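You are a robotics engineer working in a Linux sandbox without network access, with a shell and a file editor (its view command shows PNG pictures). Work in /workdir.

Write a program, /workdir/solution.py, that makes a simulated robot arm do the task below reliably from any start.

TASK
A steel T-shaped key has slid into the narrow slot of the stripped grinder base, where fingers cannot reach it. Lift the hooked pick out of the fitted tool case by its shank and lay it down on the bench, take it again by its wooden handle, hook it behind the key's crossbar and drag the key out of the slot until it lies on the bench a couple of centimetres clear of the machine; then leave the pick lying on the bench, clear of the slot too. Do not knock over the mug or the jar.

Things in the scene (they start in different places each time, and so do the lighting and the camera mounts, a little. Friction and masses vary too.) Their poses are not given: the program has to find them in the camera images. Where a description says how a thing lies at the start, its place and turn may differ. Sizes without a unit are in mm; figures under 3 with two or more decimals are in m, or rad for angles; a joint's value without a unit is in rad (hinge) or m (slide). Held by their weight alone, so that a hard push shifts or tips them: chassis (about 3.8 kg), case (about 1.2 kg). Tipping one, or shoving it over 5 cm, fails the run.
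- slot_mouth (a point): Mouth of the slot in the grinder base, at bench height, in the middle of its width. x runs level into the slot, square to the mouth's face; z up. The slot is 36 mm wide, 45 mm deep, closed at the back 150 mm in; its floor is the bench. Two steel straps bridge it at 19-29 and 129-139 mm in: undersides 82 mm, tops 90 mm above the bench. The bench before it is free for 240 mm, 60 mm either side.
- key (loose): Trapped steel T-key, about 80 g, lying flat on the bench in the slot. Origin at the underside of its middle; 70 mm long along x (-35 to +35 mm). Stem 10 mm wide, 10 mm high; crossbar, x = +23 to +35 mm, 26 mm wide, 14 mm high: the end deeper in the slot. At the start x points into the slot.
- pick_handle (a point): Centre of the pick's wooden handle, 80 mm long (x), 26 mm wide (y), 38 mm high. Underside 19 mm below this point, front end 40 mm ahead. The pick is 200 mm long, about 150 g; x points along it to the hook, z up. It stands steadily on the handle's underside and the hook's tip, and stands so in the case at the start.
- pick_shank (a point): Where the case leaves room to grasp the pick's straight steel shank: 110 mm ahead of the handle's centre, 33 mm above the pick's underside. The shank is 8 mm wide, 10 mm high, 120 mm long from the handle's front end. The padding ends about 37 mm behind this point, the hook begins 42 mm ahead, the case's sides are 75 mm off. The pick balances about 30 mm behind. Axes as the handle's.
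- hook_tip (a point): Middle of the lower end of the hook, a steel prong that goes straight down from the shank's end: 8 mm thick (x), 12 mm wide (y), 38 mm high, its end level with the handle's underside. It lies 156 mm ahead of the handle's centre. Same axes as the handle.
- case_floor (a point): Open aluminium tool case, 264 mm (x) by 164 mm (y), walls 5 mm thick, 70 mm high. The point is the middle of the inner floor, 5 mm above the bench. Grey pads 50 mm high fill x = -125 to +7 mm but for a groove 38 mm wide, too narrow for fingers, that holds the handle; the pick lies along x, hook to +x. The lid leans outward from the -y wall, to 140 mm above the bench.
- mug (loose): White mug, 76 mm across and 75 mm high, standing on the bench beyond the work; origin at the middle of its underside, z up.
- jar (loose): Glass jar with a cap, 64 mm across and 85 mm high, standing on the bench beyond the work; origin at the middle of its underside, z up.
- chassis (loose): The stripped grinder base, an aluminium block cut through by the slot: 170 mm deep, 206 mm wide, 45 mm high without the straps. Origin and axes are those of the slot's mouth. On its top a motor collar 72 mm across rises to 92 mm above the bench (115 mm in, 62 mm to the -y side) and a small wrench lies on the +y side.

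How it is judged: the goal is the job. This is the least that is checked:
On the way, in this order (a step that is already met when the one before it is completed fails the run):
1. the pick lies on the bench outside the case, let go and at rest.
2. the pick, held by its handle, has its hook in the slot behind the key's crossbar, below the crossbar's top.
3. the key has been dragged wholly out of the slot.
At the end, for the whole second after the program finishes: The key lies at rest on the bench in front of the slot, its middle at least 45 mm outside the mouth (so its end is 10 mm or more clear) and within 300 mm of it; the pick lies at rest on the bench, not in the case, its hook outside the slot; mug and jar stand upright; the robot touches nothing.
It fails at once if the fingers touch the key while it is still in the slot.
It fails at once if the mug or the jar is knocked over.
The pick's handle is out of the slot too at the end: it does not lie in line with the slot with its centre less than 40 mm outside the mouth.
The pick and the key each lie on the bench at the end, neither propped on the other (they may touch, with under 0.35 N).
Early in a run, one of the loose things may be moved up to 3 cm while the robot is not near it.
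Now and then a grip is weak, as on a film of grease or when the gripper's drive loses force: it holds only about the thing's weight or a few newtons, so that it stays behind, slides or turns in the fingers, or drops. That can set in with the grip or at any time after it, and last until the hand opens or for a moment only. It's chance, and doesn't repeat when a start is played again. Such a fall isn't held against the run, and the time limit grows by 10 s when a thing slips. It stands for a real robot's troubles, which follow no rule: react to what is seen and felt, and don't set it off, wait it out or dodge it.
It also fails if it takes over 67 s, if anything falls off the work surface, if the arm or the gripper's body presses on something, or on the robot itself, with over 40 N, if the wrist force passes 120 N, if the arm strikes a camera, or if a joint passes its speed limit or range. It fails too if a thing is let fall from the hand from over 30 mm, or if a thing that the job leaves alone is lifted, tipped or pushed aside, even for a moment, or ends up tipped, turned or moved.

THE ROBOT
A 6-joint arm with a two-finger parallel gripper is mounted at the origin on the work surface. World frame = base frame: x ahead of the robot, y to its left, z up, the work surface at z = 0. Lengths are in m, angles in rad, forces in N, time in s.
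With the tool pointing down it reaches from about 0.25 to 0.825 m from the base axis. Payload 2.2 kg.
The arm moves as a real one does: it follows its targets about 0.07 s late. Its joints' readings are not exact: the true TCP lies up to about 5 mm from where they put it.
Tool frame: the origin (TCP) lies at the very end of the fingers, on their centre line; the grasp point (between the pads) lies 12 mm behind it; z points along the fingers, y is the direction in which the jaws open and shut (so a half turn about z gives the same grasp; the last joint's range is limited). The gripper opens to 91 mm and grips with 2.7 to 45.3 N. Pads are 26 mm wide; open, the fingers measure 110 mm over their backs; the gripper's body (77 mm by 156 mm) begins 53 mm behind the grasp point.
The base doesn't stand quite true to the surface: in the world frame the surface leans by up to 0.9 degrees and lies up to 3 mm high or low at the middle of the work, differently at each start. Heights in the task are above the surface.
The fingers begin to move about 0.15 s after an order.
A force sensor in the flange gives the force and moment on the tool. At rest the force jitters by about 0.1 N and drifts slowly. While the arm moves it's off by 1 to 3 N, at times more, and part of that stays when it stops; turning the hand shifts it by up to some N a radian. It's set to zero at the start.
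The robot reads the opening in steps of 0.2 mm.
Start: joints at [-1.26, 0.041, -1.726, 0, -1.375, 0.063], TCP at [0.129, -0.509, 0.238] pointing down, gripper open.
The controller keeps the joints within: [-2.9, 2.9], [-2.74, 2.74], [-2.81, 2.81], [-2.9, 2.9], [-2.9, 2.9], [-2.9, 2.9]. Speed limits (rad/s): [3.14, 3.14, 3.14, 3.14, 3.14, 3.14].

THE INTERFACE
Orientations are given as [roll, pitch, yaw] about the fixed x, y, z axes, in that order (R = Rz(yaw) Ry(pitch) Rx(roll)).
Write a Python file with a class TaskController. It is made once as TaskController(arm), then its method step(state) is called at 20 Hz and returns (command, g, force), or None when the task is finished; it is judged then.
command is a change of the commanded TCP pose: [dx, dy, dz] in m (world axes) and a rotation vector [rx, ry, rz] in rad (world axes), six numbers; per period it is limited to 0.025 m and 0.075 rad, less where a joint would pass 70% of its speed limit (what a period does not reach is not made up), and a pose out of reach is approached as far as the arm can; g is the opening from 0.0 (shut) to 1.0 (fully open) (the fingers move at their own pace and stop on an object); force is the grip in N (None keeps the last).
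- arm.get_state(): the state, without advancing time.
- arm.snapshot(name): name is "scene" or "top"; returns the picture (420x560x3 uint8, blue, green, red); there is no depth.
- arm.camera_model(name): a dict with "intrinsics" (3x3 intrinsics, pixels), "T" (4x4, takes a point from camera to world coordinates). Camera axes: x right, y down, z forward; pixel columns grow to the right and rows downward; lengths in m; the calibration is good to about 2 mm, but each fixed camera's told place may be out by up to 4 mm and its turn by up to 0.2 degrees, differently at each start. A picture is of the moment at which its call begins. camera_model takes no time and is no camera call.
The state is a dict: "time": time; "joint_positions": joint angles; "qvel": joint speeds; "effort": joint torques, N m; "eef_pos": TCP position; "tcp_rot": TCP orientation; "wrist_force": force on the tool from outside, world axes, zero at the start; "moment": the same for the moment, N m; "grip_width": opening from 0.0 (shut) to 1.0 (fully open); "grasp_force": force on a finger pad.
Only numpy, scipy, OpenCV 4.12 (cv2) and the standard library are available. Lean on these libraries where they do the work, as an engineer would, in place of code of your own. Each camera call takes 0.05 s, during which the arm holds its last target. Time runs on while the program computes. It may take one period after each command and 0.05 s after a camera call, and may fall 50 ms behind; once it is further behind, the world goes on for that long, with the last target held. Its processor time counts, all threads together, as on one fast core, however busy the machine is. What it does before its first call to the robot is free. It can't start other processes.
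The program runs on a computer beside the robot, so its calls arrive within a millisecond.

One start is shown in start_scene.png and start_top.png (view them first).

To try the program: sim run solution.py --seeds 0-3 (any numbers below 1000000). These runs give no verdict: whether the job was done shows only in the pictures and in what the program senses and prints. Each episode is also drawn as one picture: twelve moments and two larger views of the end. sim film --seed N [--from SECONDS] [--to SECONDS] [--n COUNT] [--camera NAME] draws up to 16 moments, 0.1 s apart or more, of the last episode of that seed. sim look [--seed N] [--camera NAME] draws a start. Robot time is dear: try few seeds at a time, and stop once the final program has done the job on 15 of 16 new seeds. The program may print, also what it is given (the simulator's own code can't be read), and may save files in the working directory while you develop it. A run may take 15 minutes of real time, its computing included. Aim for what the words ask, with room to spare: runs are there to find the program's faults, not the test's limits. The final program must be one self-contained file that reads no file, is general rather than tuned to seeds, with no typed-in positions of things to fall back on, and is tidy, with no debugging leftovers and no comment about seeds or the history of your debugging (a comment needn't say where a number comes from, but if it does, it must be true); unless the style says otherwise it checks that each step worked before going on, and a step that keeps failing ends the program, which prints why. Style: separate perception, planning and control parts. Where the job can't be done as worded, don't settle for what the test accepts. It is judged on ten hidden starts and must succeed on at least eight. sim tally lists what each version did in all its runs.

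View /workdir/start_scene.png

View /workdir/start_top.png

```bash
cd /workdir; ls -la; sim --help; nproc; python3 -V
```

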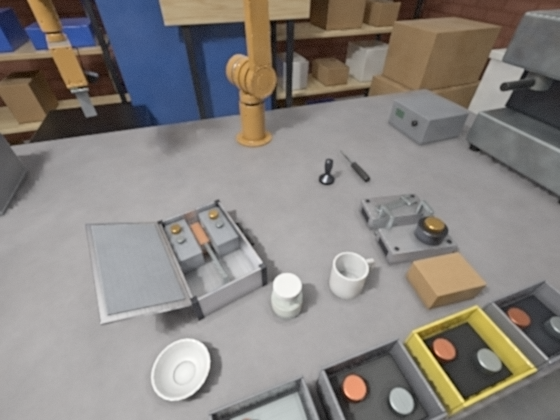

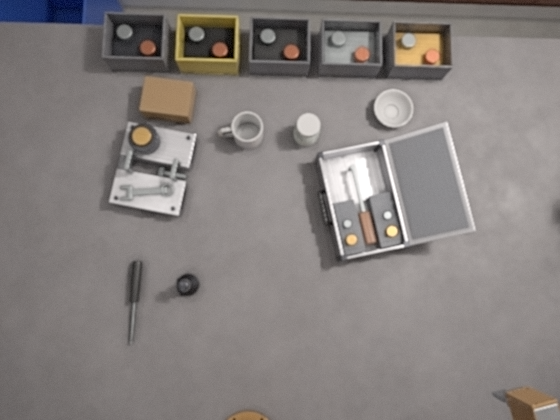

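```text
total 596
drwxr-xr-x  3 agent agent   4096 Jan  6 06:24 .
drwxr-xr-x 23 root  root    4096 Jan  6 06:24 ..
drwxr-xr-x  2 agent agent   4096 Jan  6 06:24 pics
-rw-r--r--  1 agent agent 308102 Jan  1  1970 start_scene.png
-rw-r--r--  1 agent agent 286075 Jan  1  1970 start_top.png
usage: sim [-h] {run,look,film,tally} ...

positional arguments:
  {run,look,film,tally}

options:
  -h, --help            show this help message and exit
4
Python 3.13.15
```

```bash
cd /workdir; for c in run look film tally; do sim $c --help; done; ls pics; python3 -c "import cv2,scipy,numpy;print(cv2.__version__,scipy.__version__,numpy.__version__)"; pip list 2>/dev/null
python3 -c "
import cv2
a=cv2.imread('start_top.png');b=cv2.imread('start_scene.png')
f=lambda i:cv2.resize(i,None,fx=6,fy=6,interpolation=cv2.INTER_CUBIC)
import numpy as np
cv2.imwrite('z.png',np.vstack([np.hstack([f(a[110:230,90:210]),f(a[145:265,300:420])]),np.hstack([f(b[170:290,345:465]),f(b[195:315,150:270])])]))"
```

View /workdir/z.png

```text
usage: sim run [-h] [--seeds SEEDS] [--film] program

positional arguments:
  program

options:
  -h, --help     show this help message and exit
  --seeds SEEDS
  --film
usage: sim look [-h] [--seed SEED] [--camera CAMERA]

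options:
  -h, --help       show this help message and exit
  --seed SEED
  --camera CAMERA
usage: sim film [-h] [--seed SEED] [--from START] [--to STOP] [--n N]
                [--camera CAMERA]

options:
  -h, --help       show this help message and exit
  --seed SEED
  --from START
  --to STOP
  --n N
  --camera CAMERA
usage: sim tally [-h] [program]

positional arguments:
  program

options:
  -h, --help  show this help message and exit
4.12.0 1.16.1 2.3.5
```

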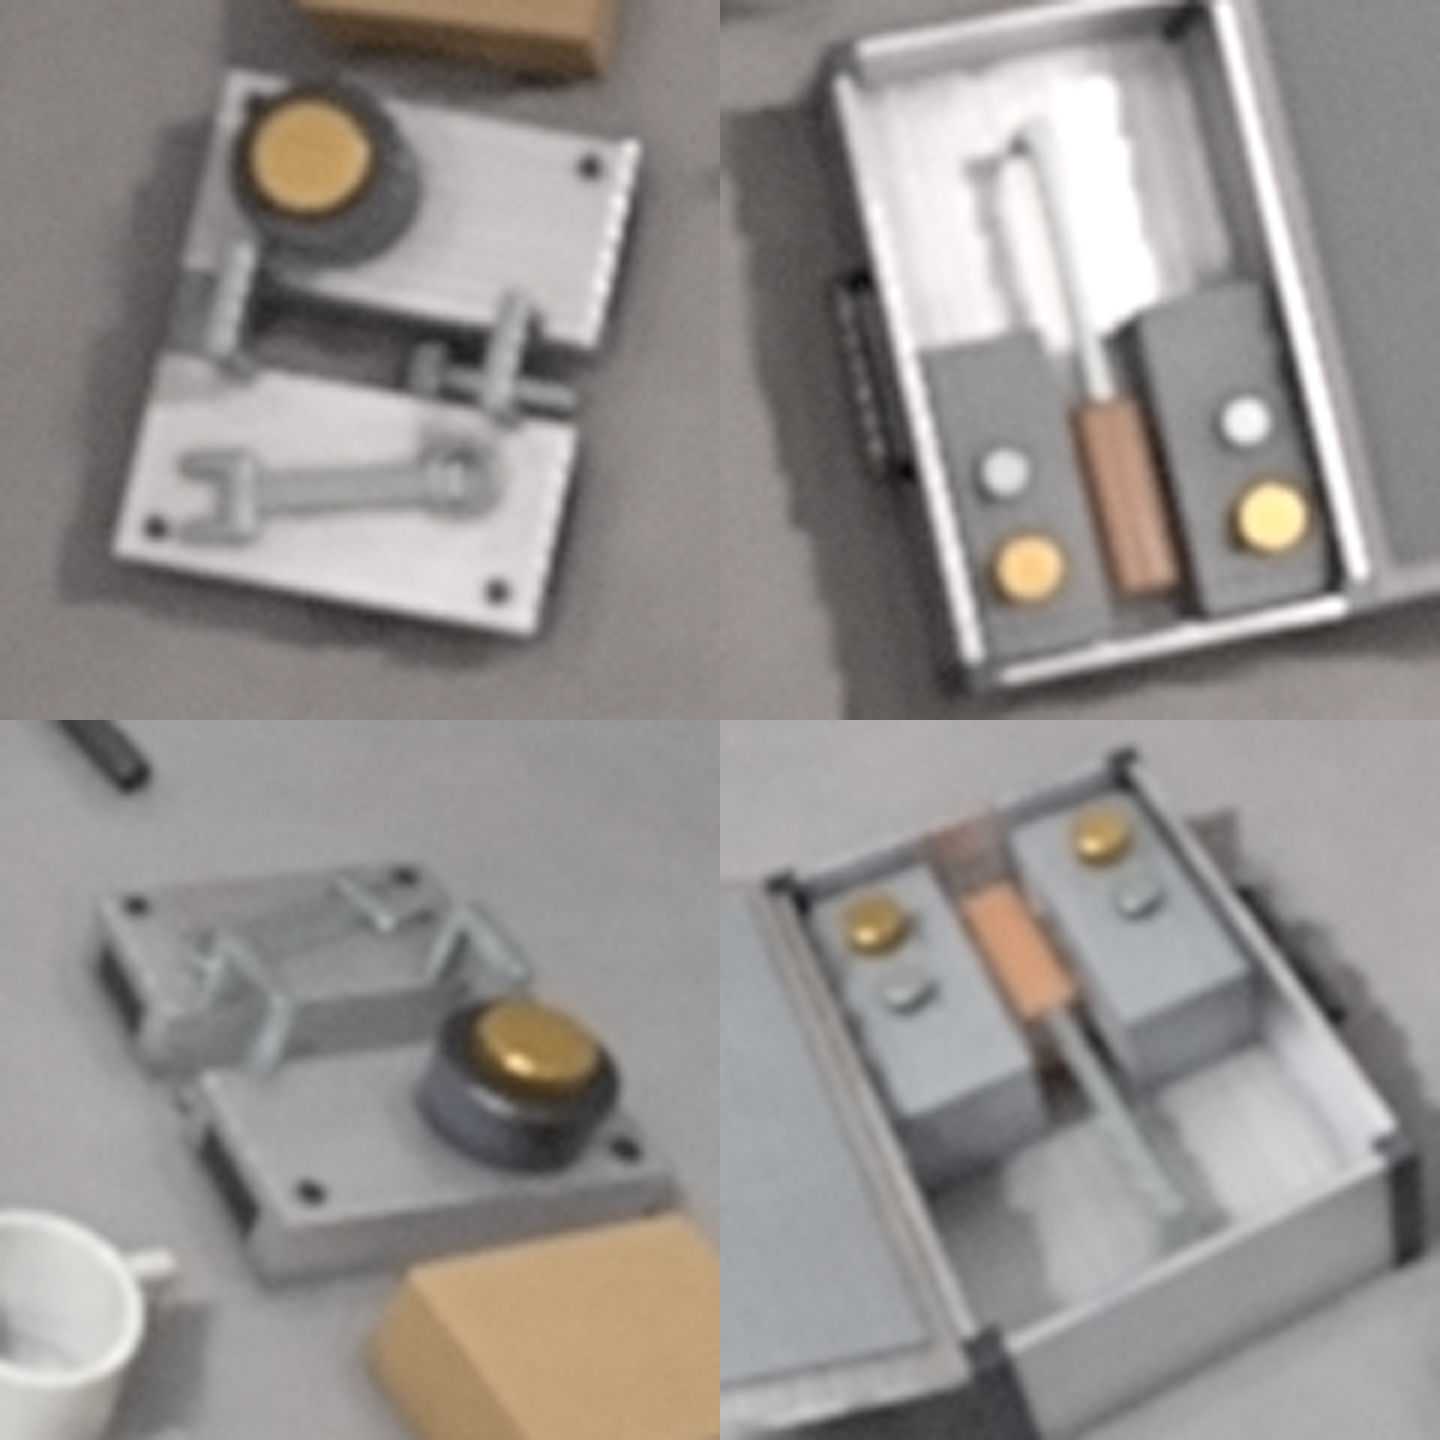

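```bash
cd /workdir; mkdir -p data; cat > probe.py <<'E'
import numpy as np, pickle, os
class TaskController:
    def __init__(s, arm):
        s.arm=arm
    def step(s, st):
        d={n:(s.arm.snapshot(n), s.arm.camera_model(n)) for n in('top','scene')}
        d['top2']=s.arm.snapshot('top')
        d['st']=st
        import hashlib
        h=hashlib.md5(np.asarray(d['top'][1]['T']).tobytes()).hexdigest()[:6]
        pickle.dump(d,open(f'/workdir/data/start_{h}.pkl','wb'))
        print(h, d['top'][1], d['scene'][1], st)
        return None
E
time sim run probe.py --seeds 0-11 > probe.log; head -60 probe.log; ls data pics
```

```text
seed 0: ran (1.45 s)
  peaks (forces smoothed over 0.04 s; joint_speed as a share of its limit): {'wrist_N': 0.01, 'joint_speed': 0.0}
  printed:
    4a788e {'intrinsics': array([[472.63954128,   0.        , 280.15206772],
           [  0.        , 472.63954128, 213.77181077],
           [  0.        ,   0.        ,   1.        ]]), 'T': array([[ 0.01244055, -0.9914169 ,  0.1301452 ,  0.39596441],
           [-0.9998891 , -0.01126876,  0.00973625, -0.06784078],
           [-0.00818611, -0.13025189, -0.99144714,  1.20234887],
           [ 0.        ,  0.        ,  0.        ,  1.        ]])} {'intrinsics': array([[278.74075991,   0.        , 280.97498035],
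           [  0.        , 278.74075991, 209.97075334],
           [  0.        ,   0.        ,   1.        ]]), 'T': array([[ 0.37714741,  0.65017171, -0.65957302,  1.04669485],
           [ 0.9260667 , -0.25500216,  0.27816248, -0.27516012],
           [ 0.01266083, -0.71571687, -0.69827578,  0.58589504],
           [ 0.        ,  0.        ,  0.        ,  1.        ]])} {'time': 0.0, 'joint_positions': array([-1.26040257e+00,  4.16167343e-02, -1.72705053e+00,  1.35373974e-04,
           -1.37460387e+00,  6.25836928e-02]), 'qvel': array([ 1.31079872e-03, -6.96402544e-04, -2.44701709e-03, -6.60878290e-04,
           -1.43633944e-03, -8.77391192e-05]), 'effort': array([-1.77054903e-02, -1.94707562e+01,  1.28326632e+01, -4.92582495e-01,
            4.67874666e-03,  1.31698003e-02]), 'eef_pos': array([ 0.12867984, -0.50855816,  0.23764959]), 'tcp_rot': array([-3.14156516e+00,  1.68350077e-03, -1.32301274e+00]), 'wrist_force': array([0., 0., 0.]), 'moment': array([-3.68451068e-05, -5.18422424e-04,  3.13599116e-04]), 'grasp_force': 0.0, 'grip_width': 1.000262812089356}
seed 1: ran (1.45 s)
  peaks (forces smoothed over 0.04 s; joint_speed as a share of its limit): {'wrist_N': 0.02, 'joint_speed': 0.0}
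  printed:
    713cc4 {'intrinsics': array([[472.63954128,   0.        , 280.15206772],
           [  0.        , 472.63954128, 213.77181077],
           [  0.        ,   0.        ,   1.        ]]), 'T': array([[ 0.01449727, -0.99240613,  0.12214708,  0.4121869 ],
           [-0.999502  , -0.0178073 , -0.02605079, -0.03690916],
           [ 0.02802808, -0.12170859, -0.99217007,  1.18483864],
           [ 0.        ,  0.        ,  0.        ,  1.        ]])} {'intrinsics': array([[278.74075991,   0.        , 280.97498035],
           [  0.        , 278.74075991, 209.97075334],
           [  0.        ,   0.        ,   1.        ]]), 'T': array([[ 0.38557351,  0.66766526, -0.63683292,  1.03708895],
           [ 0.9224762 , -0.2933501 ,  0.25096491, -0.24961544],
           [-0.01925445, -0.68422863, -0.72901334,  0.58155525],
           [ 0.        ,  0.        ,  0.        ,  1.        ]])} {'time': 0.0, 'joint_positions': array([-1.26041213e+00,  4.16276051e-02, -1.72705942e+00,  1.20614363e-04,
           -1.37459861e+00,  6.26036391e-02]), 'qvel': array([-2.52269930e-04,  6.28945637e-04, -1.94167780e-03, -3.01557506e-05,
            3.00142014e-03,  1.96900570e-03]), 'effort': array([  0.19856174, -19.64049344,  12.82719253,  -0.46263635,
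             0.0324896 ,   0.03085607]), 'eef_pos': array([ 0.12867022, -0.50855882,  0.23764002]), 'tcp_rot': array([-3.14158054e+00,  1.69707421e-03, -1.32303937e+00]), 'wrist_force': array([0., 0., 0.]), 'moment': array([0.00600881, 0.00400564, 0.00226419]), 'grasp_force': 0.0, 'grip_width': 1.000262812089356}
seed 2: ran (1.45 s)
  peaks (forces smoothed over 0.04 s; joint_speed as a share of its limit): {'wrist_N': 0.01, 'joint_speed': 0.0}
  printed:
    32029c {'intrinsics': array([[472.63954128,   0.        , 280.15206772],
           [  0.        , 472.63954128, 213.77181077],
           [  0.        ,   0.        ,   1.        ]]), 'T': array([[ 0.00273647, -0.99152249,  0.12990635,  0.39042047],
           [-0.99917329,  0.00255821,  0.04057327, -0.07788208],
           [-0.04056164, -0.12990999, -0.99069579,  1.18099592],
           [ 0.        ,  0.        ,  0.        ,  1.        ]])} {'intrinsics': array([[278.74075991,   0.        , 280.97498035],
           [  0.        , 278.74075991, 209.97075334],
           [  0.        ,   0.        ,   1.        ]]), 'T': array([[ 0.38680901,  0.65951759, -0.64452722,  1.0181666 ],
           [ 0.92188537, -0.25950712,  0.28772106, -0.25167945],
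           [ 0.0224977 , -0.70547332, -0.70837932,  0.58030742],
           [ 0.        ,  0.        ,  0.        ,  1.        ]])} {'time': 0.0, 'joint_positions': array([-1.26038074e+00,  4.16232384e-02, -1.72705623e+00,  1.36677980e-04,
           -1.37461061e+00,  6.26101006e-02]), 'qvel': array([-0.00069212, -0.00104862,  0.00095198,  0.00072142,  0.00156808,
           -0.00173003]), 'effort': array([-6.65500603e-02, -1.95161771e+01,  1.73546525e+01, -4.99031712e-01,
            6.73594510e-03, -2.37899279e-02]), 'eef_pos': array([ 0.12868996, -0.50855104,  0.23764324]), 'tcp_rot': array([-3.14156511e+00,  1.70248231e-03, -1.32301757e+00]), 'wrist_force': array([0., 0., 0.]), 'moment': array([-9.22420614e-05,  8.72948914e-04,  6.58285060e-04]), 'grasp_force': 0.0, 'grip_width': 1.000262812089356}
seed 3: ran (1.45 s)
  peaks (forces smoothed over 0.04 s; joint_speed as a share of its limit): {'wrist_N': 0.03, 'joint_speed': 0.0}
  printed:
    93bf15 {'intrinsics': array([[472.63954128,   0.        , 280.15206772],
           [  0.        , 472.63954128, 213.77181077],
           [  0.        ,   0.        ,   1.        ]]), 'T': array([[ 0.01493413, -0.99440195,  0.10460274,  0.40462316],
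           [-0.99983859, -0.01380644,  0.01149658, -0.07446233],
           [-0.00998803, -0.10475755, -0.99444763,  1.21110068],
           [ 0.        ,  0.        ,  0.        ,  1.        ]])} {'intrinsics': array([[278.74075991,   0.        , 280.97498035],
data:
start_11a640.pkl
start_32029c.pkl
start_4a788e.pkl
start_4d8e9f.pkl
start_713cc4.pkl
start_81704b.pkl
start_938866.pkl
start_93bf15.pkl
start_a9627a.pkl
start_b3d52d.pkl
start_b88010.pkl
start_c2be78.pkl

pics:

real	0m8.259s
user	0m0.023s
sys	0m0.004s
```

```bash
cd /workdir; i=0; for h in $(grep -oE "^    [0-9a-f]{6} " probe.log); do mv data/start_$h.pkl data/s$i.pkl; i=$((i+1)); done; tail -4 probe.log | cut -c1-300
python3 -c "
import cv2,pickle,numpy as np
D=[pickle.load(open(f'data/s{i}.pkl','rb')) for i in range(12)]
for n in('top','scene'):
  cv2.imwrite(n+'.png',np.vstack([np.hstack([D[r*3+c][n][0] for c in range(3)]) for r in range(4)]))
print(np.std(D[0]['top'][0].astype(float)-D[0]['top2'])/1.414)
"
```

View /workdir/top.png

View /workdir/scene.png

```text
           -1.37458872e+00,  6.26104919e-02]), 'qvel': array([ 0.00109418, -0.00045255, -0.0023664 , -0.00210133,  0.00035246,
           -0.00064139]), 'effort': array([-4.07084208e-02, -1.99409323e+01,  1.72117858e+01, -4.23878134e-01,
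           -7.37660979e-03, -6.97494495e-02]), 'eef_pos': array([ 0.12868181, -0.50855634,  0.23763502]), 'tcp_rot': array([-3.14158617e+00,  1.69702828e-03, -1.32301936e+00]), 'wrist_force': array([0., 0., 0.]), 'moment': array([ 0.003256  , -0.00601786, -0.0053745 ]), 'grasp_force': 0.0, 'grip_wid
12 run
2.0072603735008054
```

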